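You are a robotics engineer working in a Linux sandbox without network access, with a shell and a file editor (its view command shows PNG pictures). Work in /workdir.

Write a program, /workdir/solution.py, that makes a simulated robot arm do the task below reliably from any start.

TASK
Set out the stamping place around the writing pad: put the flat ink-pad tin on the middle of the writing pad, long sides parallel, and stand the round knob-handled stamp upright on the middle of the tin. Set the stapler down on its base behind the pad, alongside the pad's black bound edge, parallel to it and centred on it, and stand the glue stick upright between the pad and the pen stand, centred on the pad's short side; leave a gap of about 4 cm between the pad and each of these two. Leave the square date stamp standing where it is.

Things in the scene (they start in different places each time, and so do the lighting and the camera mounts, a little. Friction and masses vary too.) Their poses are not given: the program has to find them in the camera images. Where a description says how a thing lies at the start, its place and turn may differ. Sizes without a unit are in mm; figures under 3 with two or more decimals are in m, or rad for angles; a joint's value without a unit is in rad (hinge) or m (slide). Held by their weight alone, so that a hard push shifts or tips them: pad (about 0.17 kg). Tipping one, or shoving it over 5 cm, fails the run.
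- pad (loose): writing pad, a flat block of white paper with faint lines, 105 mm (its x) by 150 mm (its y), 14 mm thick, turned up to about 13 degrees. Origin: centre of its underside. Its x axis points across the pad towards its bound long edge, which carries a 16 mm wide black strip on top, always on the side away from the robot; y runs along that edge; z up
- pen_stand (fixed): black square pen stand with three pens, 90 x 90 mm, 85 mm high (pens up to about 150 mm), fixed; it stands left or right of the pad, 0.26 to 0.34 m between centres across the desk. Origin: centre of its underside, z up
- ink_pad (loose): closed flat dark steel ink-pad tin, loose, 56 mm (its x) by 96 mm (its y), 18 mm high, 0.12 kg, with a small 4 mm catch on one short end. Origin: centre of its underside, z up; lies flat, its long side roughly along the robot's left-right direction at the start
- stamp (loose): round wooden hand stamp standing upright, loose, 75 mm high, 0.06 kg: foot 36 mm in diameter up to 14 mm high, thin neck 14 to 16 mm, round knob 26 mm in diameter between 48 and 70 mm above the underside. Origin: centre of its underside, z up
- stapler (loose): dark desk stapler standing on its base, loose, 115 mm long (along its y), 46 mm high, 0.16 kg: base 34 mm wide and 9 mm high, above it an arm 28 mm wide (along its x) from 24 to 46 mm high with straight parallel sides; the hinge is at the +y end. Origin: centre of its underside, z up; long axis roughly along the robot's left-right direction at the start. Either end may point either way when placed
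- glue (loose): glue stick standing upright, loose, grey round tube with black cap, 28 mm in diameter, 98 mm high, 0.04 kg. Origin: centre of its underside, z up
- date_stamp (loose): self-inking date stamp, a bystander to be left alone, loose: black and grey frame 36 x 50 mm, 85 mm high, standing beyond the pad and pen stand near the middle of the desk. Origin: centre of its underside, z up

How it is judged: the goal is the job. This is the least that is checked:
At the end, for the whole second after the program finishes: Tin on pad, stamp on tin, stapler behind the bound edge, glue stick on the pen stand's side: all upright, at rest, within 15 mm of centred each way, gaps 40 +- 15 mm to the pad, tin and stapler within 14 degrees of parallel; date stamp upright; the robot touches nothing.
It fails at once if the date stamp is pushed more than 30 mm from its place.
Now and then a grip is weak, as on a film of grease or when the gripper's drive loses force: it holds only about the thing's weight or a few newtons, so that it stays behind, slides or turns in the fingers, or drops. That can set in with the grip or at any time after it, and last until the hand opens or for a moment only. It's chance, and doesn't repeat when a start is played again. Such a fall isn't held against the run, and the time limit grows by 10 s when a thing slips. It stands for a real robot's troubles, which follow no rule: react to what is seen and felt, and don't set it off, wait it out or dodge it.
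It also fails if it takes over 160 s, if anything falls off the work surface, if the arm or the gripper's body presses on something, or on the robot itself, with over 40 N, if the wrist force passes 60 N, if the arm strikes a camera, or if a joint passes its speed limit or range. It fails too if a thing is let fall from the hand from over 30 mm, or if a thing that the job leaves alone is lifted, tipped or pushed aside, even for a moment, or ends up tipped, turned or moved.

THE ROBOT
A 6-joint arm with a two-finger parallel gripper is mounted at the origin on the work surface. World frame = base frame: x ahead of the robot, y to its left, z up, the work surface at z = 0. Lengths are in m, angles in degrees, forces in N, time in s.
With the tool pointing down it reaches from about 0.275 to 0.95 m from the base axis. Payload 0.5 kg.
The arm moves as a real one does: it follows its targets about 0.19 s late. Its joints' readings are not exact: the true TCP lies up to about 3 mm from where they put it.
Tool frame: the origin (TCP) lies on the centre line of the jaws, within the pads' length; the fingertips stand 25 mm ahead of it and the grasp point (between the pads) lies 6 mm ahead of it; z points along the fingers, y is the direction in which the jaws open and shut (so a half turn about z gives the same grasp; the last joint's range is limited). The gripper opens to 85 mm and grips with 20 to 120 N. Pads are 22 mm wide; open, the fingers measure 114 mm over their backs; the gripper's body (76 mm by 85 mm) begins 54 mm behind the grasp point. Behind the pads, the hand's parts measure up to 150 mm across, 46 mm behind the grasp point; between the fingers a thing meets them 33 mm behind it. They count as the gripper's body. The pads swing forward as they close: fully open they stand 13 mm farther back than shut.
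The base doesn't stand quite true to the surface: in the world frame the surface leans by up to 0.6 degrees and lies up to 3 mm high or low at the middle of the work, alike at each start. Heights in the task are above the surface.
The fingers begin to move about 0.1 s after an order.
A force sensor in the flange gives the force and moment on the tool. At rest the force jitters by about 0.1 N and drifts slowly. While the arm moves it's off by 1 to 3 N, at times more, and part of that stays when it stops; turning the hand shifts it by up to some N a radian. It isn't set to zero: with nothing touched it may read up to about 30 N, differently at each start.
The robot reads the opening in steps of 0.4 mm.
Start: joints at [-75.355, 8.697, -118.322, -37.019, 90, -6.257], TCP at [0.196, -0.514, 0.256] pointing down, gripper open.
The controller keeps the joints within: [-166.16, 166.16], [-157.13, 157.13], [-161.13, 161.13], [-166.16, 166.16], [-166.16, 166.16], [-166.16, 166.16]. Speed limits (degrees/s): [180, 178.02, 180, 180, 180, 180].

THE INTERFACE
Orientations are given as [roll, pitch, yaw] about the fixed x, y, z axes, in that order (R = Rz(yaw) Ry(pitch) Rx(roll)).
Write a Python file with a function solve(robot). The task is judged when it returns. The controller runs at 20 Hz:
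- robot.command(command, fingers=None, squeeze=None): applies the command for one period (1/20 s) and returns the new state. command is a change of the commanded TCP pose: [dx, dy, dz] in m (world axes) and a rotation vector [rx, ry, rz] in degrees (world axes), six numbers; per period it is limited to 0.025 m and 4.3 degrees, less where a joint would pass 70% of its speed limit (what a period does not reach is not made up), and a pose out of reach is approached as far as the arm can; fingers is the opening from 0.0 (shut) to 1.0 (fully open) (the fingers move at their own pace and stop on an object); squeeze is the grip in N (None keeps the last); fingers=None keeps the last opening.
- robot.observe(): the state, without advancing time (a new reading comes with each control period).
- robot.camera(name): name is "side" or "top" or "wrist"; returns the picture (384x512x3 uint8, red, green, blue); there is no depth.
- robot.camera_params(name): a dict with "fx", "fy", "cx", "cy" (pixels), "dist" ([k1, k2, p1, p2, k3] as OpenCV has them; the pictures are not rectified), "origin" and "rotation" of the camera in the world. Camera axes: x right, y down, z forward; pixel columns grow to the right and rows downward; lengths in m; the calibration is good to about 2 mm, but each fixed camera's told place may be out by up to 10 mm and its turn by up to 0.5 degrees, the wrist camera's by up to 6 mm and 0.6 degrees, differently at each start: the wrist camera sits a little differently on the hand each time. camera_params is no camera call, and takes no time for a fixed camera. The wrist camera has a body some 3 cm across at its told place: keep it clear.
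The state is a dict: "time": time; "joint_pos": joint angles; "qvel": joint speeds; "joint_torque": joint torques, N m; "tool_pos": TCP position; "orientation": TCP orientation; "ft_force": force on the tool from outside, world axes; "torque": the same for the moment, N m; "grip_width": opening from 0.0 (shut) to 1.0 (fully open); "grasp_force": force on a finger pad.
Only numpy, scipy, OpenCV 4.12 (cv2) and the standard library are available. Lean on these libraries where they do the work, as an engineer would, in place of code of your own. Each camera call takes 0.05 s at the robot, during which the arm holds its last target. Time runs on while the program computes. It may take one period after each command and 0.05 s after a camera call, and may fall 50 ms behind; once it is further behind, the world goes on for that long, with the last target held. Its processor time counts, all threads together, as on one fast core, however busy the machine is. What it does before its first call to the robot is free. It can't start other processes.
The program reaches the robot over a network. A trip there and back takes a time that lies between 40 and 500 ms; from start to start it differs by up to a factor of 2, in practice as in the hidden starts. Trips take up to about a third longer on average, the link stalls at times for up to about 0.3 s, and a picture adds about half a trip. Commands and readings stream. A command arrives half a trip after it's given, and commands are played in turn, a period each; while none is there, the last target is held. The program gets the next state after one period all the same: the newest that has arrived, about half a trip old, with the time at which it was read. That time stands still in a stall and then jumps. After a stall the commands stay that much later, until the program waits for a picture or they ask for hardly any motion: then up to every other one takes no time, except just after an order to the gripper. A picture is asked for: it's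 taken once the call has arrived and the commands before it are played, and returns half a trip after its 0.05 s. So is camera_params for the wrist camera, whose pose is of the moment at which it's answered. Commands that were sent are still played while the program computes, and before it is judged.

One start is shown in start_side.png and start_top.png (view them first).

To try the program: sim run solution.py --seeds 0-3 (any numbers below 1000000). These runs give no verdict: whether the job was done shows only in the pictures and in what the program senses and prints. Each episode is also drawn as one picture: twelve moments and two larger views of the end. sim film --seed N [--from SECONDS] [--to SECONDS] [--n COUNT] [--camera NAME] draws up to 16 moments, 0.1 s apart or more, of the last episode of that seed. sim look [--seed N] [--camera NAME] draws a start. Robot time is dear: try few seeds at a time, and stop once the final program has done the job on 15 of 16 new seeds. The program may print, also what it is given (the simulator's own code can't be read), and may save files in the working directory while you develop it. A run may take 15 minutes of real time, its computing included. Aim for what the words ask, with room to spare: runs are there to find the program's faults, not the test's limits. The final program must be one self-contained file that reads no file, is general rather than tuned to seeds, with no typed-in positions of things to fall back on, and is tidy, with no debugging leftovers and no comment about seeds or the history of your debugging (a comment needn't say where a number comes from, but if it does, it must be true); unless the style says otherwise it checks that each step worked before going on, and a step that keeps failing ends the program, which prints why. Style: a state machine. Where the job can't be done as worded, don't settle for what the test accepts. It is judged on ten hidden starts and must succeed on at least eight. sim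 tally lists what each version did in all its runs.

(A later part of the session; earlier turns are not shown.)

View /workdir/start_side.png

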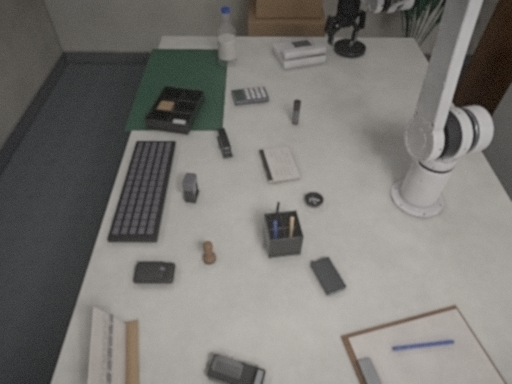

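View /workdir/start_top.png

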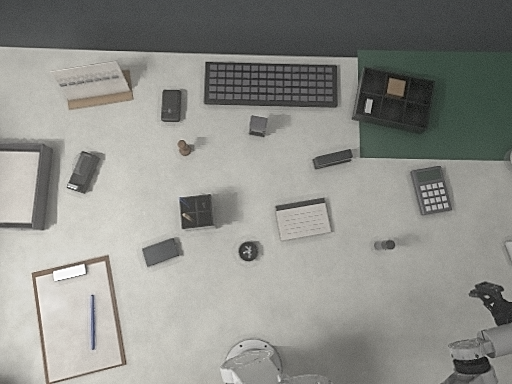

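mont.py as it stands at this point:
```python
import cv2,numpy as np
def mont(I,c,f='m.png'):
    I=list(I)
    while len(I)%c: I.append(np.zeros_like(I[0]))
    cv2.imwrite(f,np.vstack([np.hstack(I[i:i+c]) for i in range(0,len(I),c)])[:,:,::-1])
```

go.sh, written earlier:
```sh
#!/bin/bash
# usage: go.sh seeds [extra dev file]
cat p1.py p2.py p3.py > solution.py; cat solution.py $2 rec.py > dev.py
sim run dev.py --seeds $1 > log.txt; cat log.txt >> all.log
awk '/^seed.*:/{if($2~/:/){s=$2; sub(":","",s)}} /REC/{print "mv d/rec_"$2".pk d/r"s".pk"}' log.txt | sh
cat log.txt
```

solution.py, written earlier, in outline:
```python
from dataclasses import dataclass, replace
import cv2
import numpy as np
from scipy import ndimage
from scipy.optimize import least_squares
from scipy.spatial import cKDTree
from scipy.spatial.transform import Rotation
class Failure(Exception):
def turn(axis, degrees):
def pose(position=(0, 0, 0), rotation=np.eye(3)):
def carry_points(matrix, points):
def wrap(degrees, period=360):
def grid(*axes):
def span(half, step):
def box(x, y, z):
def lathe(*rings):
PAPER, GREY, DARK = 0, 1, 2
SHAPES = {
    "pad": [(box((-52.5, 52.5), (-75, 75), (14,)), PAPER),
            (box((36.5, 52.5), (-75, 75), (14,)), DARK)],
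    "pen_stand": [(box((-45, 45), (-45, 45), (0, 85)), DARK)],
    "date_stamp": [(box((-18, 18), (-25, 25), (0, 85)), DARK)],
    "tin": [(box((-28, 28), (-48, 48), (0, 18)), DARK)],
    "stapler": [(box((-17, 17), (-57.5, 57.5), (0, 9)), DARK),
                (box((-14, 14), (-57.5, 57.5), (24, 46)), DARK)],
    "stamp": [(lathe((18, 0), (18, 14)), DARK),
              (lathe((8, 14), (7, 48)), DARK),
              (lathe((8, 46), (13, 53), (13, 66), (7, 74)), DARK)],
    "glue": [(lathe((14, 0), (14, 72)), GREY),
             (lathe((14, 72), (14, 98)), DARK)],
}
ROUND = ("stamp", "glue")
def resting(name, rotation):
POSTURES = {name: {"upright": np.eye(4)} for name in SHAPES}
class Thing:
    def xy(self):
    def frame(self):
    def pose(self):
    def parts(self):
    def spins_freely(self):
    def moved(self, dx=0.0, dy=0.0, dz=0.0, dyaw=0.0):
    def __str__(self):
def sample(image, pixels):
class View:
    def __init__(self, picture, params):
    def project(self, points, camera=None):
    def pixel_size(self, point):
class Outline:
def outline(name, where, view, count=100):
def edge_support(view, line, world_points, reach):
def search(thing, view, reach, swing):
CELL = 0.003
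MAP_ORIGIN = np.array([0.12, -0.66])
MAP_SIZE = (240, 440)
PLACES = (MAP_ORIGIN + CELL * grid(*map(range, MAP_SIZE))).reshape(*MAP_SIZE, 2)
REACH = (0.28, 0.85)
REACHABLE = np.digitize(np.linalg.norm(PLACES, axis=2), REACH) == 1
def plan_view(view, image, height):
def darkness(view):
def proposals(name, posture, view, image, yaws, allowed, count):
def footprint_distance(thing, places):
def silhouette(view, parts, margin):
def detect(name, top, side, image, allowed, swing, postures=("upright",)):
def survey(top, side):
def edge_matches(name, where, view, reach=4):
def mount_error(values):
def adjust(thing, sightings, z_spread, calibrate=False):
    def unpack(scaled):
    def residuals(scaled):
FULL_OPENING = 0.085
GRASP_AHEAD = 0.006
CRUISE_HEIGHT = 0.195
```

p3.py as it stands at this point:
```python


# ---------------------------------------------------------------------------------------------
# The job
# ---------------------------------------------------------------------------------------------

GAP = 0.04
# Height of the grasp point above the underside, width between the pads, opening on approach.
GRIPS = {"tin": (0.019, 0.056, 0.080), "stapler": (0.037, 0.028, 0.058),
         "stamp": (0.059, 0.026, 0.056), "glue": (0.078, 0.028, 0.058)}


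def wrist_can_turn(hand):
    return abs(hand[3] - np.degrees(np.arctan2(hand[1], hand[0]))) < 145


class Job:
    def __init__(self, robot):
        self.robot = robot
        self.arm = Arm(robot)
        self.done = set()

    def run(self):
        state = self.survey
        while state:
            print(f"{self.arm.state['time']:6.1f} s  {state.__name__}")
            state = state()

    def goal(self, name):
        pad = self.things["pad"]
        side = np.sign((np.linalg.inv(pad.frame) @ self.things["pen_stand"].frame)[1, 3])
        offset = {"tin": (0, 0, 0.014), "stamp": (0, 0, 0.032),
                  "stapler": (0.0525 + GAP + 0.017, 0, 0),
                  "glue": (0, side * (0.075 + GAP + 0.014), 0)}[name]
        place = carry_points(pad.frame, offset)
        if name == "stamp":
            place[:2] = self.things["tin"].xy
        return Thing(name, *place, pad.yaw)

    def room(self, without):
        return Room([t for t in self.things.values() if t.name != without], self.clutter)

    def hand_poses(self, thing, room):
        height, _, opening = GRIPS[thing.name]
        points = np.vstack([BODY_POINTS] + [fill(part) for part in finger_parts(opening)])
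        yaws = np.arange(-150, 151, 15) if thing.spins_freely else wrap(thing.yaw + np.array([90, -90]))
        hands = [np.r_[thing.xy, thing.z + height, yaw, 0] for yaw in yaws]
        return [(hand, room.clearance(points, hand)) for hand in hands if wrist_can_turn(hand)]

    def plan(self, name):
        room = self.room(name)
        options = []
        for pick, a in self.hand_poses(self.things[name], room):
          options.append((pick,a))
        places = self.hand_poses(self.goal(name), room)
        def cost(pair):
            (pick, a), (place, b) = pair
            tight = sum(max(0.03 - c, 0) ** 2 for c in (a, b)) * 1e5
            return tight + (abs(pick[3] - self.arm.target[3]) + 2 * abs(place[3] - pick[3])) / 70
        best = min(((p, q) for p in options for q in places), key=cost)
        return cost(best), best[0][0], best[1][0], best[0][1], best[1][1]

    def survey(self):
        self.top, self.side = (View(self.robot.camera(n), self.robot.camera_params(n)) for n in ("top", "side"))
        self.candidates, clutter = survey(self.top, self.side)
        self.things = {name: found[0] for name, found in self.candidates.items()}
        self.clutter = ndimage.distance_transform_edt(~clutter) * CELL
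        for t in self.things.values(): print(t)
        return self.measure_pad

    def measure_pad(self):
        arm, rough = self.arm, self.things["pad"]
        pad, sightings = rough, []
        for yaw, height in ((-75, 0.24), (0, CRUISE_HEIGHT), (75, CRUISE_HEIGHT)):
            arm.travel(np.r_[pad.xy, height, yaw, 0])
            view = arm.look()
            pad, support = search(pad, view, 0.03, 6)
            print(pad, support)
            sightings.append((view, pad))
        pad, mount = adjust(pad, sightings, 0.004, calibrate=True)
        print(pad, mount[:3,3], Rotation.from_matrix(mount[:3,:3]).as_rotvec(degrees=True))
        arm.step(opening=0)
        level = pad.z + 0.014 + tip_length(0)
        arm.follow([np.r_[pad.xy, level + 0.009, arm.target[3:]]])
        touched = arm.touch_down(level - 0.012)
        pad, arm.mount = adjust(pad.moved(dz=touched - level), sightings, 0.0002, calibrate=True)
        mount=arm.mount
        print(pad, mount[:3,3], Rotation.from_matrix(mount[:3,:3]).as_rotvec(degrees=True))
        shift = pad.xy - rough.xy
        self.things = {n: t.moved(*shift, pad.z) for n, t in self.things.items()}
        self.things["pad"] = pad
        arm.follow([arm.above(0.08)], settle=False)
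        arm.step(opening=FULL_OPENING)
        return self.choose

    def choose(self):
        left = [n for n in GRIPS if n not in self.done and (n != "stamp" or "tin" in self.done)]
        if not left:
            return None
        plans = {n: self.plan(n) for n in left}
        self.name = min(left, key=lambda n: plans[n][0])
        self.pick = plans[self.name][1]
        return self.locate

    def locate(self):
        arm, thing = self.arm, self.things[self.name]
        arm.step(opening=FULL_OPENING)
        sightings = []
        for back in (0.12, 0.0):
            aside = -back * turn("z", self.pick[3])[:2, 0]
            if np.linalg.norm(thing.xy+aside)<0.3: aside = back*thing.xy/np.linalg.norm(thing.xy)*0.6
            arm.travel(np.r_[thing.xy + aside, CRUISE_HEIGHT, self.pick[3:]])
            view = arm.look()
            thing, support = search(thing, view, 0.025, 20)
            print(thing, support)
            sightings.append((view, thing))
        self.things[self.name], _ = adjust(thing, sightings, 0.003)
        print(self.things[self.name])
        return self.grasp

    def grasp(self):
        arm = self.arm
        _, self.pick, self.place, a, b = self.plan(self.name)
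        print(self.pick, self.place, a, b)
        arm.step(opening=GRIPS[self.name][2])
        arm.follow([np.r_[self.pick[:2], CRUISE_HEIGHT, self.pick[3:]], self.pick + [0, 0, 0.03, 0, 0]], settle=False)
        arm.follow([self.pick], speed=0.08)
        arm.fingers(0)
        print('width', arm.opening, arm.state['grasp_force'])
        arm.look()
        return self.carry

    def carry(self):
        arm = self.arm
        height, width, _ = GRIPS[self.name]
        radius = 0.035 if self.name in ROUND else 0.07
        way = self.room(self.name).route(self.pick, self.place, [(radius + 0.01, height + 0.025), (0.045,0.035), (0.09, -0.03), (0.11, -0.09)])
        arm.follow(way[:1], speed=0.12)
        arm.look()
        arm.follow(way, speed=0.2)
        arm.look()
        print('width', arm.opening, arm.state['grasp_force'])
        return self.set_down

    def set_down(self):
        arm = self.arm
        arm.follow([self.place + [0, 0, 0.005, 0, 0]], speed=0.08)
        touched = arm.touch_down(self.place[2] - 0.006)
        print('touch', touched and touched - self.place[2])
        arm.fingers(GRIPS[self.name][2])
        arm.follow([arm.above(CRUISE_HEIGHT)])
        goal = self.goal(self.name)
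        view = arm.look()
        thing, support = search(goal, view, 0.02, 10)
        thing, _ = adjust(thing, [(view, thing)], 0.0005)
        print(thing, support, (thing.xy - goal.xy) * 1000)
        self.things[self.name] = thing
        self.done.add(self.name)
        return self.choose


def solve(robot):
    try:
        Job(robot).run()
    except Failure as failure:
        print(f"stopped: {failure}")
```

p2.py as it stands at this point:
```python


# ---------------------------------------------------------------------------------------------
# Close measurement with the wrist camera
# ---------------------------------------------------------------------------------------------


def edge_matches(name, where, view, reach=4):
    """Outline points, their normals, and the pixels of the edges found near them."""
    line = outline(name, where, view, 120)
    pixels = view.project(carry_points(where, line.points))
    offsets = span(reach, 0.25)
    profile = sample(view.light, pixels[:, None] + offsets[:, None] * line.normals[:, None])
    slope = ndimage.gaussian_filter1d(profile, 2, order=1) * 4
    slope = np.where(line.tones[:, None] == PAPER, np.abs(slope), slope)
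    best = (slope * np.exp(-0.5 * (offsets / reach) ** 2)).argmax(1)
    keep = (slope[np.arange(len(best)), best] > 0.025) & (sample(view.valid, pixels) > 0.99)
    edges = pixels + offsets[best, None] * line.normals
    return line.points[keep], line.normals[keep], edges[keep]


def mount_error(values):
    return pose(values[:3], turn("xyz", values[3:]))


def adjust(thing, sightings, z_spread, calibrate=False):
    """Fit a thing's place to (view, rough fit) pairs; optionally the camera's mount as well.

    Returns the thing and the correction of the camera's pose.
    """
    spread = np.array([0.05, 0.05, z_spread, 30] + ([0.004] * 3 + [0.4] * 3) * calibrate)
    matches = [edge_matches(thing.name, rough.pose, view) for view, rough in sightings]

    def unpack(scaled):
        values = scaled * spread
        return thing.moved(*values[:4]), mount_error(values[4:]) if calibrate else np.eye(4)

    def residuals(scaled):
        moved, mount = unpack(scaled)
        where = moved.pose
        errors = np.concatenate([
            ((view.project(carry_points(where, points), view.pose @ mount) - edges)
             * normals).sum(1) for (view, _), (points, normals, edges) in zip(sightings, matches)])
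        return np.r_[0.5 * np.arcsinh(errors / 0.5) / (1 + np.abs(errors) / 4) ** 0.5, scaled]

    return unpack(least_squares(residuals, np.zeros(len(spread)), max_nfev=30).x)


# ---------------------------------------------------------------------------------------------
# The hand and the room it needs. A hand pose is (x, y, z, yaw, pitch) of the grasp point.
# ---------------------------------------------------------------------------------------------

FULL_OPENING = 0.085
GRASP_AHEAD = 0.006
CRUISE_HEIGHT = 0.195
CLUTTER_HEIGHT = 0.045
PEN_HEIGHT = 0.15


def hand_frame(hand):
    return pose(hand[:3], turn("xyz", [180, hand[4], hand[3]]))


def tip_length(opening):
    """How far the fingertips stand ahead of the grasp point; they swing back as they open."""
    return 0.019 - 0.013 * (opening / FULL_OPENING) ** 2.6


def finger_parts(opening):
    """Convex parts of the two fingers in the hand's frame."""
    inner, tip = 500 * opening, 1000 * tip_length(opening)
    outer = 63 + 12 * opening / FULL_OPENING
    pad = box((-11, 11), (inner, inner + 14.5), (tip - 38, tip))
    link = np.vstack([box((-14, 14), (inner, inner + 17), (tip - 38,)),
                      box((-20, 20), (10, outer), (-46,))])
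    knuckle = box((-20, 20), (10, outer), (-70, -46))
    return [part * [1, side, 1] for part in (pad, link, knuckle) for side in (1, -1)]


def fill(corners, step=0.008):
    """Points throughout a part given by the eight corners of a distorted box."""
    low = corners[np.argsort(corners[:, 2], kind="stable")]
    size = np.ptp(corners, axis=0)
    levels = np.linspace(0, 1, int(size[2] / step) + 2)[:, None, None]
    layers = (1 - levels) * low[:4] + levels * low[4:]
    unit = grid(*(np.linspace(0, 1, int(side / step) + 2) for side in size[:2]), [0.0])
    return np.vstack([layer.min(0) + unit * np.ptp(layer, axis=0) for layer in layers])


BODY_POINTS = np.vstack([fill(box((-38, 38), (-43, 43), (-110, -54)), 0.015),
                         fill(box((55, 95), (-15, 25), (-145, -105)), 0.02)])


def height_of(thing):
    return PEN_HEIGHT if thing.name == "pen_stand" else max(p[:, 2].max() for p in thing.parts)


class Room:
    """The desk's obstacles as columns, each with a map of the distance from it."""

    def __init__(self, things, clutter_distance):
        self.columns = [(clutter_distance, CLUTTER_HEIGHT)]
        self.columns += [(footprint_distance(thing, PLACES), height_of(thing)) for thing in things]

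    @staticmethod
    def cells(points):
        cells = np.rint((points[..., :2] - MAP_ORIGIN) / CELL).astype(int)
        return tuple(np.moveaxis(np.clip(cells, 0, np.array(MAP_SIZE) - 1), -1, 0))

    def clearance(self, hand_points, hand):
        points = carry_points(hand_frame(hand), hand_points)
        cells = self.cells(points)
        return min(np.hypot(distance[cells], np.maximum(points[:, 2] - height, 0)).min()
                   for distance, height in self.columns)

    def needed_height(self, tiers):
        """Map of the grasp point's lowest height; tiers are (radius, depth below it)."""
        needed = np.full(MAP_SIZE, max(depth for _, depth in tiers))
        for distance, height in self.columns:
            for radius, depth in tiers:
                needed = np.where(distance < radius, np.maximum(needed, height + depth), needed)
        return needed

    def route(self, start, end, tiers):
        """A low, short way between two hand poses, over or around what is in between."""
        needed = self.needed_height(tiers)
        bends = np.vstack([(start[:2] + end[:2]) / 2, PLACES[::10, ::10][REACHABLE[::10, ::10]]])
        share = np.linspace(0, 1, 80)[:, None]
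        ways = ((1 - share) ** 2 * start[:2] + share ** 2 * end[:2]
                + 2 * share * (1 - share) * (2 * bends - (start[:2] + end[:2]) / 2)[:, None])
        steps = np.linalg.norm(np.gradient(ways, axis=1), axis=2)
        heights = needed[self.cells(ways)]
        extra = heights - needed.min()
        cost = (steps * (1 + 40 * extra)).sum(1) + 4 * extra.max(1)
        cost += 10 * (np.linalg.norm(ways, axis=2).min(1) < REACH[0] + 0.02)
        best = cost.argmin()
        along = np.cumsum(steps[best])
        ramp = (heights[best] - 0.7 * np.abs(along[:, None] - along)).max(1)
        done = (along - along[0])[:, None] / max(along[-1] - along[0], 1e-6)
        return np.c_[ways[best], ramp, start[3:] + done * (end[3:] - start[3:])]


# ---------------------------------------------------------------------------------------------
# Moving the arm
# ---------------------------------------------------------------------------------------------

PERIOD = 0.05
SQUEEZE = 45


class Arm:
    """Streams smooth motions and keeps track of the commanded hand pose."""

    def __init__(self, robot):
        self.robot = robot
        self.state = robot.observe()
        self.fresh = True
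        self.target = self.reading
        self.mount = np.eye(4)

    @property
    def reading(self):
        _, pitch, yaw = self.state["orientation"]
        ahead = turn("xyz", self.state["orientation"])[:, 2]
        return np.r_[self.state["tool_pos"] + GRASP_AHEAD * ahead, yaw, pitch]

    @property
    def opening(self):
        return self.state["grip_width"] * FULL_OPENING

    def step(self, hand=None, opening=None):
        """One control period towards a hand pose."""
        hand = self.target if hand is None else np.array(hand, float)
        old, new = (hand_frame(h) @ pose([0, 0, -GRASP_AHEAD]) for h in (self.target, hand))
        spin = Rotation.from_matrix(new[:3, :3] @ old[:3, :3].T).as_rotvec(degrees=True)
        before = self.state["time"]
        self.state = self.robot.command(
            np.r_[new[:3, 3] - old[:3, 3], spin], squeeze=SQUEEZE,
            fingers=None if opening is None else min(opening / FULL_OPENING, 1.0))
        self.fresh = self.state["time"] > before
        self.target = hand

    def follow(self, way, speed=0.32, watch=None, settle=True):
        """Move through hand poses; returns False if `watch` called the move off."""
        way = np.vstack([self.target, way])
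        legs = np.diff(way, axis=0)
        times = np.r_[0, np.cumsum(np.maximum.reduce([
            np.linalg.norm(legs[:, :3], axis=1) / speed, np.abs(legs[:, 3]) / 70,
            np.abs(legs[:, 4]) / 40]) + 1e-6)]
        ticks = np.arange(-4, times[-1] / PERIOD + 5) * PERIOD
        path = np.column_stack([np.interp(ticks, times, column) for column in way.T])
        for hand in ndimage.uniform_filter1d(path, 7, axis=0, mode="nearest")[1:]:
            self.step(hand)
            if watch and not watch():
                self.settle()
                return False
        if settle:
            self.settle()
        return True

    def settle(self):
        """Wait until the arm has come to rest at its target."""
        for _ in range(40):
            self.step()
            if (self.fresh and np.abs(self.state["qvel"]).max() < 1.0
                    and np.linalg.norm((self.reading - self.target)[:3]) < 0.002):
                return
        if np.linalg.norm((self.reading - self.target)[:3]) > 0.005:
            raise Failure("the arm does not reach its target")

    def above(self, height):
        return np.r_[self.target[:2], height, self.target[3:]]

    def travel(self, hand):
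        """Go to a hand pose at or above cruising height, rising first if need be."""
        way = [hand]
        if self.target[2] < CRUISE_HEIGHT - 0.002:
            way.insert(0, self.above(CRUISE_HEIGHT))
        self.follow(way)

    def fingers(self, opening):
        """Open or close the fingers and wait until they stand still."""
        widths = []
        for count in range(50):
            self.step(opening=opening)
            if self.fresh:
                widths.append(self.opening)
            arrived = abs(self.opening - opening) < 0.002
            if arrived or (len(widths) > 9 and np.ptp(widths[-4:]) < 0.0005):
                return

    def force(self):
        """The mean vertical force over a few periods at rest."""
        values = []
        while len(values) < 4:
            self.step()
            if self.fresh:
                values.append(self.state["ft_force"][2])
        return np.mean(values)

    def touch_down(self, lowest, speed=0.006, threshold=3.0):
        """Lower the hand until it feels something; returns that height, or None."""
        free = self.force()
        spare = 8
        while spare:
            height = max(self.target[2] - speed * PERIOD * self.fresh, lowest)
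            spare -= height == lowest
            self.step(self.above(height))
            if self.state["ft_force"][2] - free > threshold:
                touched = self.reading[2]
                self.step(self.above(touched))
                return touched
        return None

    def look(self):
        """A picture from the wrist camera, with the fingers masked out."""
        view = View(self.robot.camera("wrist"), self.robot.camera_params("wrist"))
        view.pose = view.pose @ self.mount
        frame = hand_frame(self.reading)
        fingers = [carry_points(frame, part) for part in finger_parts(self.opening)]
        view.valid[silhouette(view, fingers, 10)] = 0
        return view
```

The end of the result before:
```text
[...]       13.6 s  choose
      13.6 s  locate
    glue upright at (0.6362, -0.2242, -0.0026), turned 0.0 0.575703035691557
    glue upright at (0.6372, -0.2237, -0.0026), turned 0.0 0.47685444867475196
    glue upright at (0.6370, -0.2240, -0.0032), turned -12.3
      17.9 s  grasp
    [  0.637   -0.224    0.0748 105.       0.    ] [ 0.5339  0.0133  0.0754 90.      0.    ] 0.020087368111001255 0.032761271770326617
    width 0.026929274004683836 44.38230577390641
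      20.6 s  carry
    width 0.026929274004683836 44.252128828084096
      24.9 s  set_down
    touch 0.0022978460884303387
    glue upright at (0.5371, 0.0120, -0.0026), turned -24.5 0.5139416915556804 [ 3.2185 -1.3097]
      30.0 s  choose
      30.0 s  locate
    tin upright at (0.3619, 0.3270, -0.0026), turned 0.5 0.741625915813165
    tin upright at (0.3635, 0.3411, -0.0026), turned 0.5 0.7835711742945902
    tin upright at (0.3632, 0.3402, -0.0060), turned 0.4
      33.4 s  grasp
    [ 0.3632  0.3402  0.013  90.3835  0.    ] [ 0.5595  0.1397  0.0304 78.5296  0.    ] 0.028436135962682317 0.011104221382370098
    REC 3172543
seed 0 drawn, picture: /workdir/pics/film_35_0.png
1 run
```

```bash
cd /workdir; cat > show.py <<'E'
import sys,pickle
from solution import *
from mont import mont
def show(seed,a=0,b=99,cols=4,dots=True):
    log,pics,marks=pickle.load(open(f'd/r{seed}.pk','rb'))
    I=[]
    for i,(n,im,p,st) in enumerate(pics):
        if not a<=i<b or p is None: continue
        v=View(im,p); im=cv2.undistort(im,v.matrix,p['dist']); im=(255*(im/255)**0.75).astype(np.uint8)
        txt=f'{i} t={st["time"]:.1f}'
        ms=[m for m in marks if m[0]==i]
        if ms and n=='wrist':
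            last={}
            for m in ms:
                if m[3] not in last or m[5]>last[m[3]][5]: last[m[3]]=m
            for m in last.values():
                v.pose=m[1]; l=outline(m[3],m[4],v); txt+=f' {m[3]} {m[5]:.2f}'
                if dots:
                  for q in v.project(carry_points(m[4],l.points)): cv2.circle(im,tuple(np.int32(np.rint(q))),0,(255,0,0),-1)
        cv2.putText(im,txt,(4,14),0,0.45,(0,0,255),1); I.append(im)
    mont(I,cols)
if __name__=='__main__': show(*map(int,sys.argv[1:]))
E
python3 show.py 0 2; python3 -c "
import pickle,numpy as np
np.set_printoptions(precision=4,suppress=True)
log,pics,m=pickle.load(open('d/r0.pk','rb'))
for c,f,s in log[-36:]:print(round(s['time'],2),round(c[2]*1000,2),s['tool_pos'],s['ft_force'],round(s['grip_width']*85,1),round(s['grasp_force']))"
```

View /workdir/m.png

```text
34.22 -16.0 [0.3667 0.339  0.1756] [-2.1785 -5.6874 -7.4876] 80.1 0
34.27 -14.46 [0.3674 0.3409 0.164 ] [-1.3967 -6.4699 -7.4095] 80.1 0
34.32 -12.17 [0.3676 0.3419 0.1502] [-1.4131 -6.0928 -9.4651] 80.1 0
34.37 -9.89 [0.3675 0.3424 0.135 ] [-1.77   -6.1759 -6.5538] 80.1 0
34.42 -7.6 [0.3672 0.3424 0.1196] [-3.0135 -6.3763 -8.0267] 80.1 0
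34.47 -5.32 [0.3667 0.3422 0.105 ] [-0.8406 -5.5378 -9.0771] 80.1 0
34.52 -3.03 [0.3664 0.3421 0.0918] [-0.5558 -4.3442 -7.7573] 80.1 0
34.57 -0.75 [0.3661 0.3419 0.0802] [-3.149  -5.2225 -8.2882] 80.1 0
34.62 0.0 [0.3657 0.3417 0.0704] [-2.531  -5.9591 -8.471 ] 80.1 0
34.67 0.0 [0.3654 0.3415 0.0627] [-1.3002 -5.2352 -7.6487] 80.1 0
34.72 -0.57 [0.3652 0.3413 0.0571] [-1.1963 -5.8849 -8.2389] 80.1 0
34.77 -1.14 [0.365  0.3412 0.0537] [-1.0893 -5.2963 -8.5249] 80.1 0
34.82 -1.71 [0.3648 0.341  0.0521] [-1.4729 -5.4791 -8.0831] 80.1 0
34.87 -2.29 [0.3647 0.341  0.0515] [-1.5326 -5.3319 -7.9982] 80.1 0
34.92 -2.86 [0.3647 0.3409 0.0512] [-1.4796 -5.4601 -8.0098] 80.1 0
34.97 -3.43 [0.3648 0.3409 0.0506] [-1.3449 -6.0642 -8.0435] 80.1 0
35.02 -4.0 [0.3647 0.3409 0.0493] [-1.3561 -5.6867 -8.6272] 80.1 0
35.07 -3.71 [0.3645 0.3407 0.0473] [-1.3056 -5.8452 -8.2928] 80.1 0
35.12 -3.14 [0.3643 0.3406 0.0447] [-0.8315 -6.2141 -7.8151] 80.1 0
35.17 -2.57 [0.3639 0.3403 0.0414] [-1.4021 -5.7625 -7.7408] 80.1 0
35.22 -2.0 [0.3634 0.3399 0.0375] [-1.6572 -5.7723 -7.4934] 80.1 0
35.27 -1.43 [0.3628 0.3394 0.0335] [-1.7052 -6.4397 -7.6478] 80.1 0
35.32 -0.86 [0.3621 0.339  0.0297] [-1.7527 -5.8221 -7.5061] 80.1 0
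35.37 -0.29 [0.3616 0.3386 0.0264] [-0.9599 -5.5606 -7.4054] 80.1 0
35.42 0.0 [0.3611 0.3382 0.0237] [-1.7717 -6.0982 -8.3866] 80.1 0
35.47 0.0 [0.3608 0.338  0.0216] [-2.4342 -6.5373 -8.031 ] 80.1 0
35.52 0.0 [0.3609 0.3381 0.0203] [-1.6012 -5.9813 -8.0552] 80.1 0
35.57 0.0 [0.3614 0.3384 0.0198] [-1.3457 -6.2538 -7.9429] 80.1 0
35.62 0.0 [0.362  0.3388 0.0197] [-1.7144 -5.766  -7.9572] 80.1 0
35.67 0.0 [0.3625 0.3392 0.0198] [-1.4839 -5.8064 -7.8046] 80.1 0
35.72 0.0 [0.3628 0.3394 0.0199] [-1.7152 -5.6526 -8.1306] 80.1 0
35.77 0.0 [0.363  0.3396 0.02  ] [-1.6181 -5.9436 -8.0148] 80.1 0
35.82 0.0 [0.3631 0.3396 0.02  ] [-1.8802 -5.754  -8.0737] 80.1 0
35.87 0.0 [0.3632 0.3397 0.02  ] [-1.664  -5.63   -8.0361] 77.6 0
35.92 0.0 [0.3632 0.3397 0.0199] [-1.9999 -5.7306 -7.7911] 70.9 0
35.97 0.0 [0.3632 0.3397 0.0199] [-1.748  -5.9243 -7.8702] 64.1 0
```

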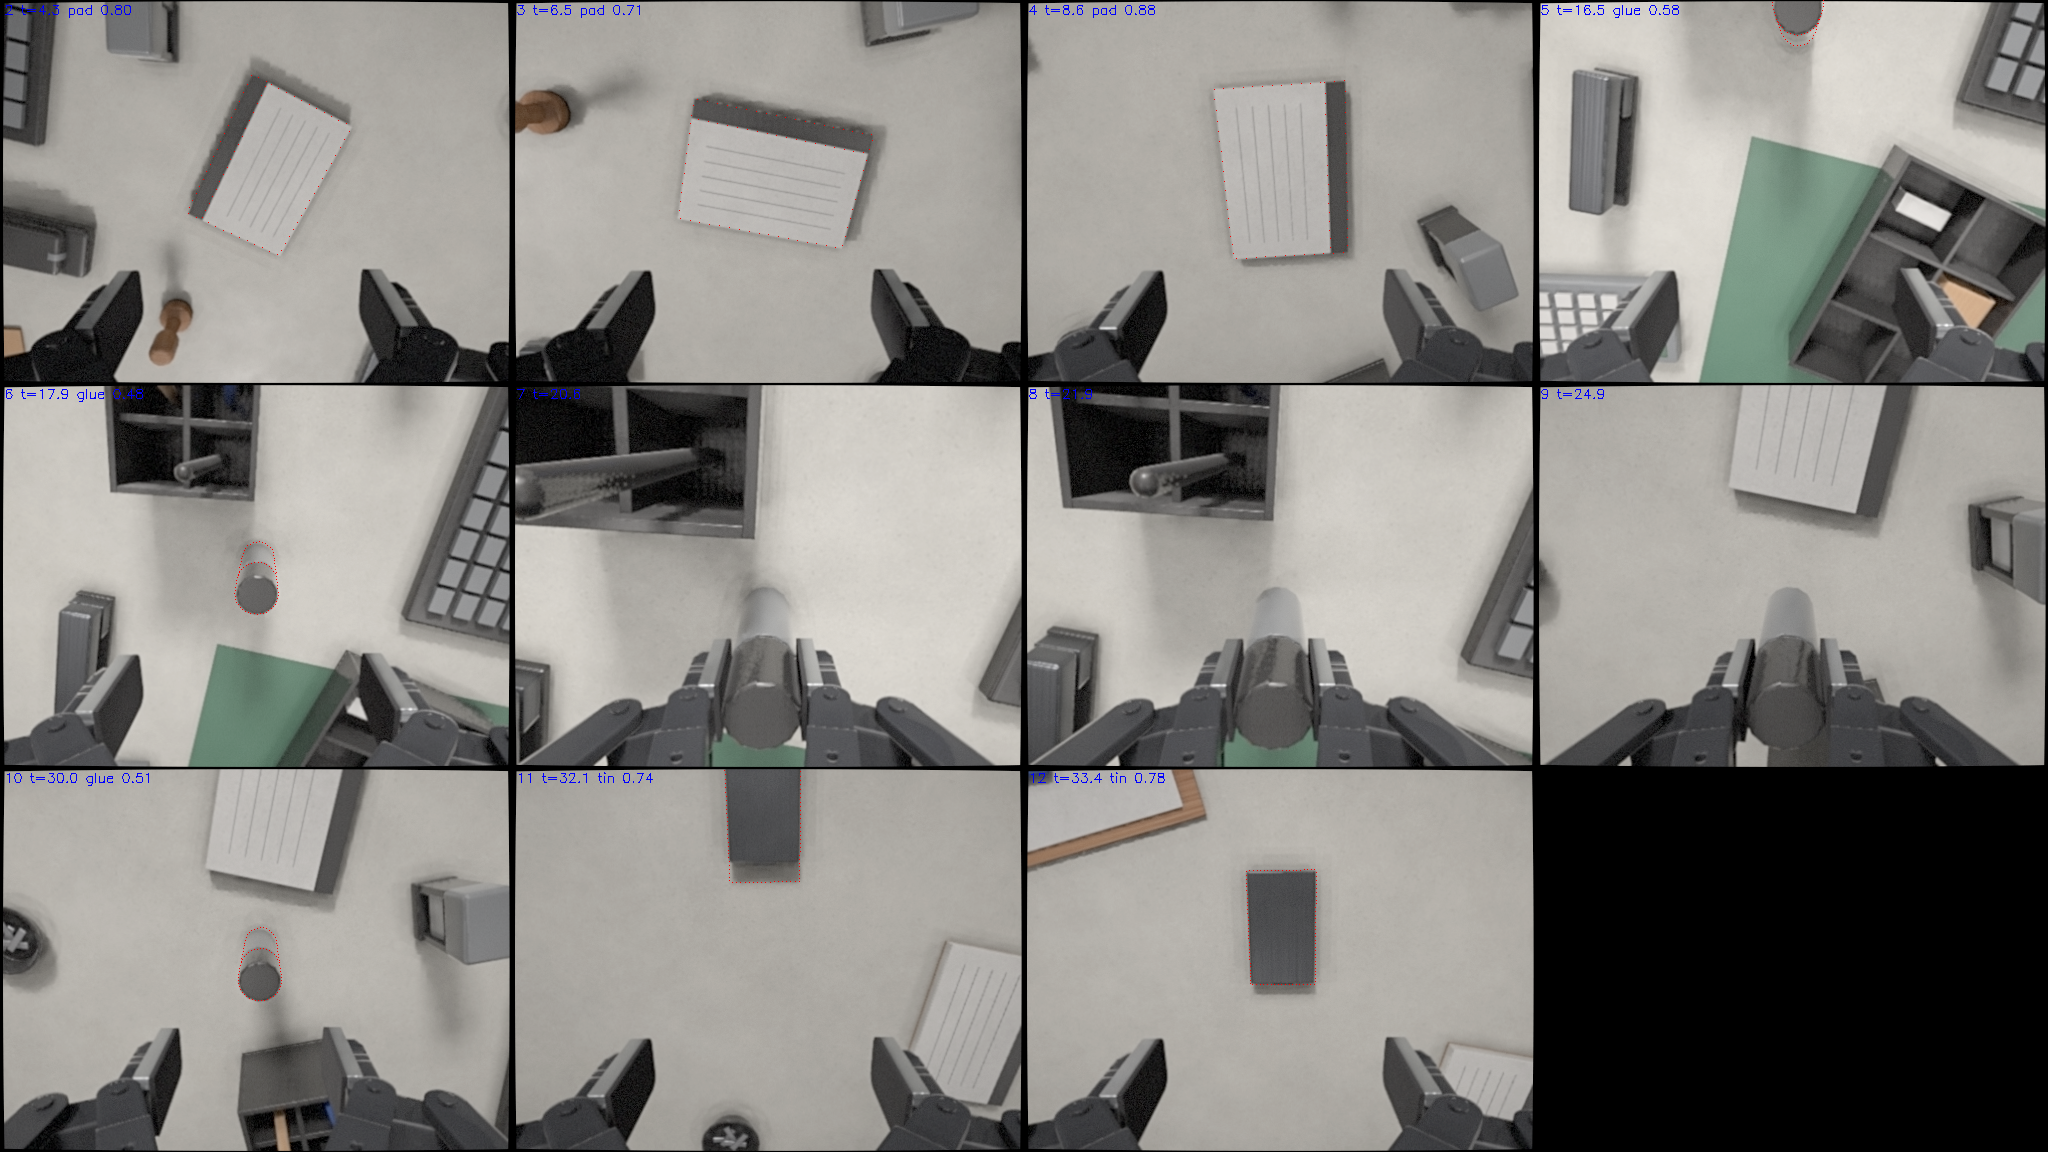

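```bash
cd /workdir; python3 - <<'E'
s=open('p3.py').read()
a=s.index("        for back in (0.12, 0.0):"); b=s.index("            arm.travel(np.r_[thing.xy + aside")
s=s[:a]+'''        jaw = turn("z", self.pick[3])[:2, 1]
        options = [k * 0.1 * jaw for k in (1, -1) if np.linalg.norm(thing.xy + k * 0.1 * jaw) > 0.3]
        first = min(options, key=lambda a: np.linalg.norm(thing.xy + a - arm.target[:2]))
        for aside in (first, 0):
'''+s[b:]
s=s.replace('''        arm.follow([self.pick], speed=0.08)
''','''        if self.name == "tin":
            op = GRIPS["tin"][2]
            floor = self.things["tin"].z + tip_length(op)
            arm.follow([arm.above(floor + 0.009)], speed=0.06)
            t = arm.touch_down(floor - 0.009)
            print('tin floor', t - floor)
            self.pick[2] += t - floor
        arm.follow([self.pick], speed=0.08)
''')
s=s.replace("arm.follow([self.place + [0, 0, 0.005, 0, 0]], speed=0.08)","arm.follow([self.place + [0, 0, 0.02, 0, 0]], speed=0.08)")
s=s.replace("max(0.03 - c, 0)","max(0.04 - c, 0)")
s=s.replace("        print('width', arm.opening, arm.state['grasp_force'])\n        return self.set_down","        print('width', arm.opening, arm.state['grasp_force'])\n        if arm.opening<0.01:\n            arm.fingers(0.085); arm.follow([arm.above(0.3)]); arm.look(); self.done.add(self.name); print('LOST'); return self.choose\n        return self.set_down")
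open('p3.py','w').write(s)
s=open('p2.py').read()
s=s.replace("speed=0.006, threshold","speed=0.01, threshold")
open('p2.py','w').write(s)
E
./go.sh 0-5 | grep -v -e ' s  ' -e 'turned 0.0$'
```

```text
seed 0: ran (81.67 s, 1.18 s of it while the program computed)
  peaks (forces smoothed over 0.04 s; joint_speed as a share of its limit): {'wrist_N': 43.9, 'joint_speed': 0.37}
  printed:
    pad upright at (0.5700, 0.1380, 0.0000), turned -13.3
    pen_stand upright at (0.5759, -0.1335, 0.0000), turned 10.0
    stapler upright at (0.5100, -0.3496, 0.0000), turned 2.5
    date_stamp upright at (0.6931, 0.0390, 0.0000), turned 7.9
    pad upright at (0.5588, 0.1436, 0.0000), turned -11.8 0.8030205579407623
    pad upright at (0.5550, 0.1392, 0.0000), turned -11.4 0.7155163230521911
    pad upright at (0.5588, 0.1355, 0.0000), turned -11.4 0.8893842443934953
    pad upright at (0.5595, 0.1397, 0.0006), turned -11.5 [-0.0017 -0.0043 -0.0006] [-0.0316  0.2098  0.1061]
    pad upright at (0.5595, 0.1397, -0.0026), turned -11.5 [-0.0017 -0.0051  0.0025] [-0.0119  0.2108  0.1085]
    glue upright at (0.6409, -0.2252, -0.0026), turned 0.0 0.40330674395856353
    glue upright at (0.6372, -0.2242, -0.0026), turned 0.0 0.4571315995027785
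    glue upright at (0.6380, -0.2277, -0.0077), turned 17.4
    [  0.638   -0.2277   0.0703 105.       0.    ] [ 0.5339  0.0133  0.0754 90.      0.    ] 0.025250318276758027 0.03275288251953577
    width 0.026929274004683836 44.229597207158804
    width 0.026929274004683836 44.17996633797884
    touch -0.0021935493494461278
    glue upright at (0.5375, 0.0159, -0.0026), turned -23.3 0.5120128854922282 [3.601  2.5658]
    tin upright at (0.3645, 0.3369, -0.0026), turned 0.5 0.6391616941875895
    tin upright at (0.3629, 0.3369, -0.0026), turned 0.5 0.7618437321974285
    tin upright at (0.3630, 0.3376, -0.0040), turned 0.4
    [ 0.363   0.3376  0.015  90.4035  0.    ] [ 0.5595  0.1397  0.0304 78.533   0.    ] 0.028266735480526408 0.011104221382370098
    tin floor 0.004554544204463409
    width 0.0545672131147541 47.88443237543106
    width 0.0545672131147541 47.613893151283264
    touch 0.0015957727618354962
    tin upright at (0.5626, 0.1423, 0.0107), turned -11.6 0.6770888614133046 [3.1121 2.5675]
    stamp upright at (0.6161, 0.3289, -0.0026), turned 0.0 0.9149983851123428
    stamp upright at (0.6172, 0.3273, -0.0026), turned 0.0 0.9354013968558202
    stamp upright at (0.6170, 0.3281, -0.0031), turned -3.5
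    [  0.617    0.3281   0.0559 105.       0.    ] [  0.5626   0.1423   0.0884 105.       0.    ] 0.030886890422961003 0.04510149477601209
    width 0.024094613583138174 44.06919734843541
    width 0.024094613583138174 44.11695196875371
    touch 0.0005885533384774183
    stamp upright at (0.5646, 0.1366, 0.0294), turned -13.4 0.5012989191999041 [ 1.9715 -5.732 ]
    stapler upright at (0.5089, -0.3520, -0.0026), turned 3.0 0.5472670077584122
    stapler upright at (0.5052, -0.3442, -0.0026), turned 3.0 0.7319136139908611
    stapler upright at (0.5053, -0.3460, -0.0100), turned 2.9
    [ 0.5053 -0.346   0.027  92.9246  0.    ] [ 0.6668  0.118   0.0344 78.533   0.    ] 0.06523739343901942 0.008795614770196357
    width 0.02728360655737705 46.95156812667847
    width 0.02728360655737705 46.72081232070923
    touch 0.012463258719795013
    stapler upright at (0.6661, 0.1081, -0.0028), turned -12.2 0.6840511049365284 [-0.6975 -9.8795]
    REC 3172543
seed 1: stopped at 21.52 s: the force at the wrist passed 60 N (21.52 s, 0.99 s of it while the program computed)
  peaks (forces smoothed over 0.04 s; joint_speed as a share of its limit): {'wrist_N': 63.02, 'joint_speed': 0.46}
  printed:
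    pad upright at (0.4725, -0.0690, 0.0000), turned 10.0
    pen_stand upright at (0.4799, 0.2459, 0.0000), turned -5.0
    stapler upright at (0.6090, -0.2356, 0.0000), turned 40.0
    tin upright at (0.4560, -0.3976, 0.0000), turned 2.5
    date_stamp upright at (0.6404, 0.0150, 0.0000), turned 5.0
    pad upright at (0.4831, -0.0803, 0.0000), turned 11.8 0.8209339568843851
    pad upright at (0.4756, -0.0809, 0.0000), turned 12.2 0.8293090620846022
    pad upright at (0.4744, -0.0871, 0.0000), turned 12.2 0.8262772916834342
    pad upright at (0.4792, -0.0851, -0.0005), turned 11.9 [ 0.0017 -0.0022 -0.0012] [0.1532 0.4468 0.3647]
    pad upright at (0.2980, -0.1235, -0.0022), turned 12.1 [ 0.0035 -0.0033 -0.    ] [ 0.109  -0.0594 -0.0713]
    glue upright at (0.4536, 0.1707, -0.0022), turned 0.0 0.22718824850297076
    glue upright at (0.4594, 0.1967, -0.0022), turned 0.0 0.19659832719804593
    glue upright at (0.4587, 0.1968, -0.0027), turned 12.9
    [  0.4587   0.1968   0.0753 -15.       0.    ] [ 0.2709  0.0026  0.0758 30.      0.    ] 0.03520801020302907 0.02447316558042423
    width 0.006732318501170959 44.8377923166845
    REC 2949736
seed 2: stopped at 48.64 s: the force at the wrist passed 60 N (48.64 s, 1.11 s of it while the program computed)
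  peaks (forces smoothed over 0.04 s; joint_speed as a share of its limit): {'wrist_N': 62.92, 'joint_speed': 0.37}
  printed:
    pad upright at (0.5070, 0.2236, 0.0000), turned -11.9
    pen_stand upright at (0.5219, -0.0615, 0.0000), turned -20.0
    stapler upright at (0.3765, 0.2625, 0.0000), turned -32.5
    tin upright at (0.5326, -0.3734, 0.0000), turned 18.3
    date_stamp upright at (0.7172, -0.0254, 0.0000), turned -15.0
    pad upright at (0.4901, 0.2261, 0.0000), turned -10.1 0.8358256255529831
    pad upright at (0.4889, 0.2204, 0.0000), turned -9.7 0.8026342408900464
    pad upright at (0.4945, 0.2173, 0.0000), turned -9.9 0.848230350397055
    pad upright at (0.5051, 0.2004, -0.0003), turned -9.8 [0.0109 0.0109 0.003 ] [-0.3358  0.6727  0.0622]
    pad upright at (0.6621, 0.0463, -0.0019), turned -10.4 [-0.0005  0.0004  0.0011] [-0.0379 -0.0464 -0.0056]
    glue upright at (0.7760, 0.0894, -0.0019), turned 0.0 0.22444648418792024
    glue upright at (0.7994, 0.0696, -0.0019), turned 0.0 0.29020409308122785
    glue upright at (0.7994, 0.0726, 0.0022), turned -1.0
    [ 0.7994  0.0726  0.0802 75.      0.    ] [ 0.6389 -0.0806  0.0761 75.      0.    ] 0.021030338090985715 0.05559158441582347
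    width 0.00035433255269320843 0.0
    width 0.0 0.0
    LOST
    stapler upright at (0.5405, 0.1066, -0.0019), turned -10.0 0.1328214014413519
    stapler upright at (0.5134, 0.1285, -0.0019), turned -11.0 0.13361803438072098
    stapler upright at (0.5135, 0.1305, -0.0034), turned -10.9
    [ 0.5135  0.1305  0.0336 79.097   0.    ] [ 0.7698  0.0265  0.0351 79.6276  0.    ] 0.0 0.0
    width 0.0 0.0
    width 0.0 0.0
    LOST
    tin upright at (0.7143, -0.5189, -0.0019), turned 30.9 0.07653476388361516
    tin upright at (0.7393, -0.5001, -0.0019), turned 53.0 0.11696672026598769
    tin upright at (0.7406, -0.4993, -0.0029), turned 55.3
    [  0.7406  -0.4993   0.0161 -34.7304   0.    ] [   0.6621    0.0463    0.0311 -100.3724    0.    ] 0.0 0.011104221382370098
    tin floor -1.3535016397101841e-05
    width 0.013110304449648712 37.02682330738753
    REC 3100028
seed 3: ran (83.23 s, 1.29 s of it while the program computed)
  peaks (forces smoothed over 0.04 s; joint_speed as a share of its limit): {'wrist_N': 35.3, 'joint_speed': 0.37}
  printed:
    pad upright at (0.4590, -0.2446, 0.0000), turned 2.7
    pen_stand upright at (0.4605, 0.0495, 0.0000), turned -15.0
    stapler upright at (0.6180, -0.3720, 0.0000), turned -17.5
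    tin upright at (0.4740, 0.2776, 0.0000), turned 2.5
    date_stamp upright at (0.6992, 0.0090, 0.0000), turned 20.9
    pad upright at (0.4559, -0.2339, 0.0000), turned 2.7 0.8903425418389054
    pad upright at (0.4540, -0.2339, 0.0000), turned 2.7 0.8876747830653945
    pad upright at (0.4540, -0.2358, 0.0000), turned 2.7 0.9273368396928283
    pad upright at (0.4550, -0.2351, 0.0009), turned 2.7 [ 0.0002 -0.0007  0.0008] [0.0446 0.0945 0.0895]
    pad upright at (0.4549, -0.2351, -0.0025), turned 2.7 [ 0.0002 -0.0015  0.004 ] [0.0672 0.101  0.0918]
    glue upright at (0.3612, -0.4175, -0.0025), turned 0.0 0.503241952675482
    glue upright at (0.3638, -0.4196, -0.0025), turned 0.0 0.4685995442343778
    glue upright at (0.3620, -0.4205, -0.0058), turned -12.8
    [ 0.362  -0.4205  0.0722 45.      0.    ] [ 0.4489 -0.1063  0.0755 45.      0.    ] 0.09989404333120329 0.046131097048870195
    width 0.026929274004683836 44.27862837910652
    width 0.026929274004683836 44.204806722700596
    touch -0.0020350708415033253
    glue upright at (0.4531, -0.1074, -0.0025), turned 7.3 0.45665534643636807 [ 4.1696 -1.1215]
    stapler upright at (0.6134, -0.3641, -0.0025), turned -17.0 0.6130542147054853
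    stapler upright at (0.6145, -0.3647, -0.0025), turned -18.0 0.6683113011550853
    stapler upright at (0.6147, -0.3649, -0.0061), turned -18.1
    [ 0.6147 -0.3649  0.0309 71.9144  0.    ] [ 0.5643 -0.23    0.0345 92.6789  0.    ] 0.04630478291373098 0.014965964678067923
    width 0.02728360655737705 48.03334414958954
    width 0.026929274004683836 52.39413678646088
    touch 0.0014230829824779037
    stapler upright at (0.5665, -0.2256, -0.0028), turned 2.5 0.729164834374946 [2.2152 4.4584]
    tin upright at (0.4699, 0.2833, -0.0025), turned 3.6 0.686208769659561
    tin upright at (0.4694, 0.2839, -0.0025), turned 3.6 0.7585164535297729
    tin upright at (0.4694, 0.2828, -0.0052), turned 3.4
    [ 0.4694  0.2828  0.0138 93.4366  0.    ] [ 0.4549 -0.2351  0.0305 92.6789  0.    ] 0.03307534082050967 0.011104221382370104
    tin floor 0.004418663156407019
    width 0.0545672131147541 48.7152249366045
    width 0.05527587822014051 15.407189838588238
    touch -0.0038704043688795736
    tin upright at (0.4574, -0.2345, 0.0108), turned 2.8 0.7046849319098688 [2.4982 0.5874]
    stamp upright at (0.5710, 0.4070, -0.0025), turned 0.0 0.8570487895744211
    stamp upright at (0.5716, 0.4055, -0.0025), turned 0.0 0.8972632278740303
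    stamp upright at (0.5712, 0.4061, -0.0022), turned 8.1
    [ 0.5712  0.4061  0.0568 75.      0.    ] [ 0.4574 -0.2345  0.0885 75.      0.    ] 0.030886890422961003 0.0451298185681651
    width 0.024094613583138174 44.137646119888814
    width 0.024094613583138174 44.107122595160035
    touch 0.0009043222881065516
    stamp upright at (0.4566, -0.2434, 0.0295), turned 12.4 0.4346376762431591 [-0.8859 -8.8203]
    REC 3225669
seed 4: ran (80.6 s, 1.21 s of it while the program computed)
  peaks (forces smoothed over 0.04 s; joint_speed as a share of its limit): {'wrist_N': 24.07, 'joint_speed': 0.37}
  printed:
    pad upright at (0.4785, 0.1485, 0.0000), turned -10.7
    pen_stand upright at (0.4590, -0.1545, 0.0000), turned -16.4
    stapler upright at (0.3676, -0.3270, 0.0000), turned -15.0
    tin upright at (0.5970, -0.2506, 0.0000), turned -7.5
    date_stamp upright at (0.6808, 0.0210, 0.0000), turned -17.1
    pad upright at (0.4835, 0.1510, 0.0000), turned -9.9 0.8171114897335434
    pad upright at (0.4853, 0.1541, 0.0000), turned -9.5 0.7126151148379752
    pad upright at (0.4835, 0.1528, 0.0000), turned -9.5 0.8088659986258042
    pad upright at (0.4836, 0.1522, -0.0020), turned -9.6 [ 0.0001  0.0005 -0.0019] [-0.0371  0.0039  0.0054]
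    pad upright at (0.4836, 0.1522, -0.0017), turned -9.6 [ 0.0001  0.0005 -0.0022] [-0.0389  0.0033  0.0053]
    glue upright at (0.4322, 0.3318, -0.0017), turned 0.0 0.5234282613048075
    glue upright at (0.4306, 0.3339, -0.0017), turned 0.0 0.48443213353841247
    glue upright at (0.4291, 0.3309, -0.0054), turned 14.8
    [ 0.4291  0.3309  0.0726 90.      0.    ] [ 0.4621  0.025   0.0763 75.      0.    ] 0.03075195537302401 0.026404864830099694
    width 0.026929274004683836 44.12718694657087
    width 0.026929274004683836 44.21566966921091
    touch -0.0036583131303174338
    glue upright at (0.4656, 0.0272, -0.0018), turned 4.3 0.4960397331781159 [3.5096 2.1842]
    stapler upright at (0.3753, -0.3311, -0.0017), turned -13.0 0.6013861865030149
    stapler upright at (0.3774, -0.3259, -0.0017), turned -13.5 0.6544383537820287
    stapler upright at (0.3772, -0.3275, -0.0064), turned -13.6
    [ 0.3772 -0.3275  0.0306 76.4093  0.    ] [ 0.5916  0.1339  0.0353 80.3921  0.    ] 0.05224468143612436 0.01560988640055046
    width 0.02728360655737705 47.34958291053772
    width 0.02728360655737705 46.887858510017395
    touch None
    stapler upright at (0.5924, 0.1353, -0.0020), turned -9.6 0.6908382137992971 [0.7794 1.4094]
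    tin upright at (0.6042, -0.2484, -0.0017), turned -6.4 0.4539365300986817
    tin upright at (0.6074, -0.2474, -0.0017), turned -6.4 0.5873939094150807
    tin upright at (0.6070, -0.2496, -0.0093), turned -6.4
    [ 0.607  -0.2496  0.0097 83.6405  0.    ] [ 0.4836  0.1522  0.0313 80.3921  0.    ] 0.04227848431647006 0.011104221382370104
    tin floor 0.0053015932528335434
    width 0.0545672131147541 51.70294493436813
    width 0.0545672131147541 51.50307297706604
    touch 0.0015313183047134943
    tin upright at (0.4850, 0.1523, 0.0113), turned -9.3 0.6876809268274444 [1.4236 0.1335]
    stamp upright at (0.5662, 0.2889, -0.0017), turned 0.0 0.8570649834615808
    stamp upright at (0.5672, 0.2863, -0.0017), turned 0.0 0.8594384290713627
    stamp upright at (0.5670, 0.2867, -0.0037), turned 5.6
    [ 0.567   0.2867  0.0553 75.      0.    ] [ 0.485   0.1523  0.0893 75.      0.    ] 0.03244996147917591 0.04532518181957161
    width 0.024094613583138174 43.95614812412532
    width 0.024094613583138174 44.12117401196156
    touch -0.0003459052880195601
    stamp upright at (0.4878, 0.1524, 0.0302), turned -18.6 0.454790772075233 [2.802  0.0638]
    REC 2968654
seed 5: ran (86.72 s, 1.46 s of it while the program computed)
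  peaks (forces smoothed over 0.04 s; joint_speed as a share of its limit): {'wrist_N': 17.63, 'joint_speed': 0.37}
  printed:
    pad upright at (0.4440, -0.1080, 0.0000), turned -5.0
    pen_stand upright at (0.4860, 0.2040, 0.0000), turned -21.1
    stapler upright at (0.3720, 0.3000, 0.0000), turned -15.0
    tin upright at (0.6180, -0.3554, 0.0000), turned 21.7
    date_stamp upright at (0.6869, 0.0194, 0.0000), turned -2.9
    pad upright at (0.4459, -0.1124, 0.0000), turned -5.4 0.8800487232274431
    pad upright at (0.4503, -0.1092, 0.0000), turned -5.0 0.8625787138068761
    pad upright at (0.4490, -0.1030, 0.0000), turned -5.0 0.9085162812529685
    pad upright at (0.4462, -0.1068, -0.0010), turned -5.1 [-0.0035  0.0019 -0.0005] [-0.408   0.2656  0.1624]
    pad upright at (0.4462, -0.1068, -0.0019), turned -5.1 [-0.0035  0.0017  0.0003] [-0.4018  0.2682  0.1636]
    glue upright at (0.4162, -0.4068, -0.0019), turned 0.0 0.5397454294658763
    glue upright at (0.4193, -0.4068, -0.0019), turned 0.0 0.5368177425934941
    glue upright at (0.4187, -0.4096, -0.0063), turned 14.0
    [ 0.4187 -0.4096  0.0717 75.      0.    ] [ 0.4577  0.0217  0.0761 75.      0.    ] 0.05957181309571298 0.05036401954129928
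    width 0.026929274004683836 44.29352290928364
    width 0.026929274004683836 44.199105743318796
    touch -0.002282878725469284
    glue upright at (0.4601, 0.0236, -0.0019), turned -1.6 0.47331745001710274 [2.3847 1.9138]
    tin upright at (0.6228, -0.3510, -0.0019), turned 5.9 0.6401086679508783
    tin upright at (0.6270, -0.3505, -0.0019), turned 6.4 0.6731879826465328
    tin upright at (0.6271, -0.3505, -0.0088), turned 6.0
    [ 0.6271 -0.3505  0.0102 96.0429  0.    ] [ 0.4462 -0.1068  0.0311 84.8663  0.    ] 0.009100592268476185 0.011104221382370104
    tin floor 0.004131189148609181
    width 0.0545672131147541 52.48406678438187
    width 0.0545672131147541 52.29810208082199
    touch 0.0014870309823571196
    tin upright at (0.4478, -0.1078, 0.0114), turned -5.1 0.6931927060682349 [ 1.6375 -0.9821]
    stamp upright at (0.6081, 0.3809, -0.0019), turned 0.0 0.8739889324077216
    stamp upright at (0.6076, 0.3809, -0.0019), turned 0.0 0.9020865505255095
    stamp upright at (0.6075, 0.3808, -0.0029), turned 9.5
    [ 0.6075  0.3808  0.0561 60.      0.    ] [ 0.4478 -0.1078  0.0891 60.      0.    ] 0.030594117081556706 0.04507583206668397
    width 0.024094613583138174 43.961845356971025
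    width 0.024094613583138174 44.10752070718445
    touch 0.00045339984170275627
    stamp upright at (0.4414, -0.1156, 0.0301), turned -10.6 0.31448563318360506 [-6.4236 -7.7948]
    stapler upright at (0.3705, 0.3017, -0.0019), turned -15.5 0.5458596695782588
    stapler upright at (0.3705, 0.3080, -0.0019), turned -14.5 0.7012228171938647
    stapler upright at (0.3697, 0.3062, -0.0071), turned -14.8
    [ 0.3697  0.3062  0.0299 75.1789  0.    ] [ 0.5553 -0.1166  0.0351 84.8663  0.    ] 0.003 0.015294807848639761
    width 0.02728360655737705 45.41864633560181
    width 0.02728360655737705 45.13308227062225
    touch None
    stapler upright at (0.5551, -0.1201, -0.0021), turned -5.4 0.6857323238488675 [-0.1911 -3.4756]
    REC 3069123
seed 0 drawn, picture: /workdir/pics/film_41_0.png
seed 1 drawn, picture: /workdir/pics/film_41_1.png
seed 2 drawn, picture: /workdir/pics/film_41_2.png
seed 3 drawn, picture: /workdir/pics/film_41_3.png
seed 4 drawn, picture: /workdir/pics/film_41_4.png
seed 5 drawn, picture: /workdir/pics/film_41_5.png
6 run
```

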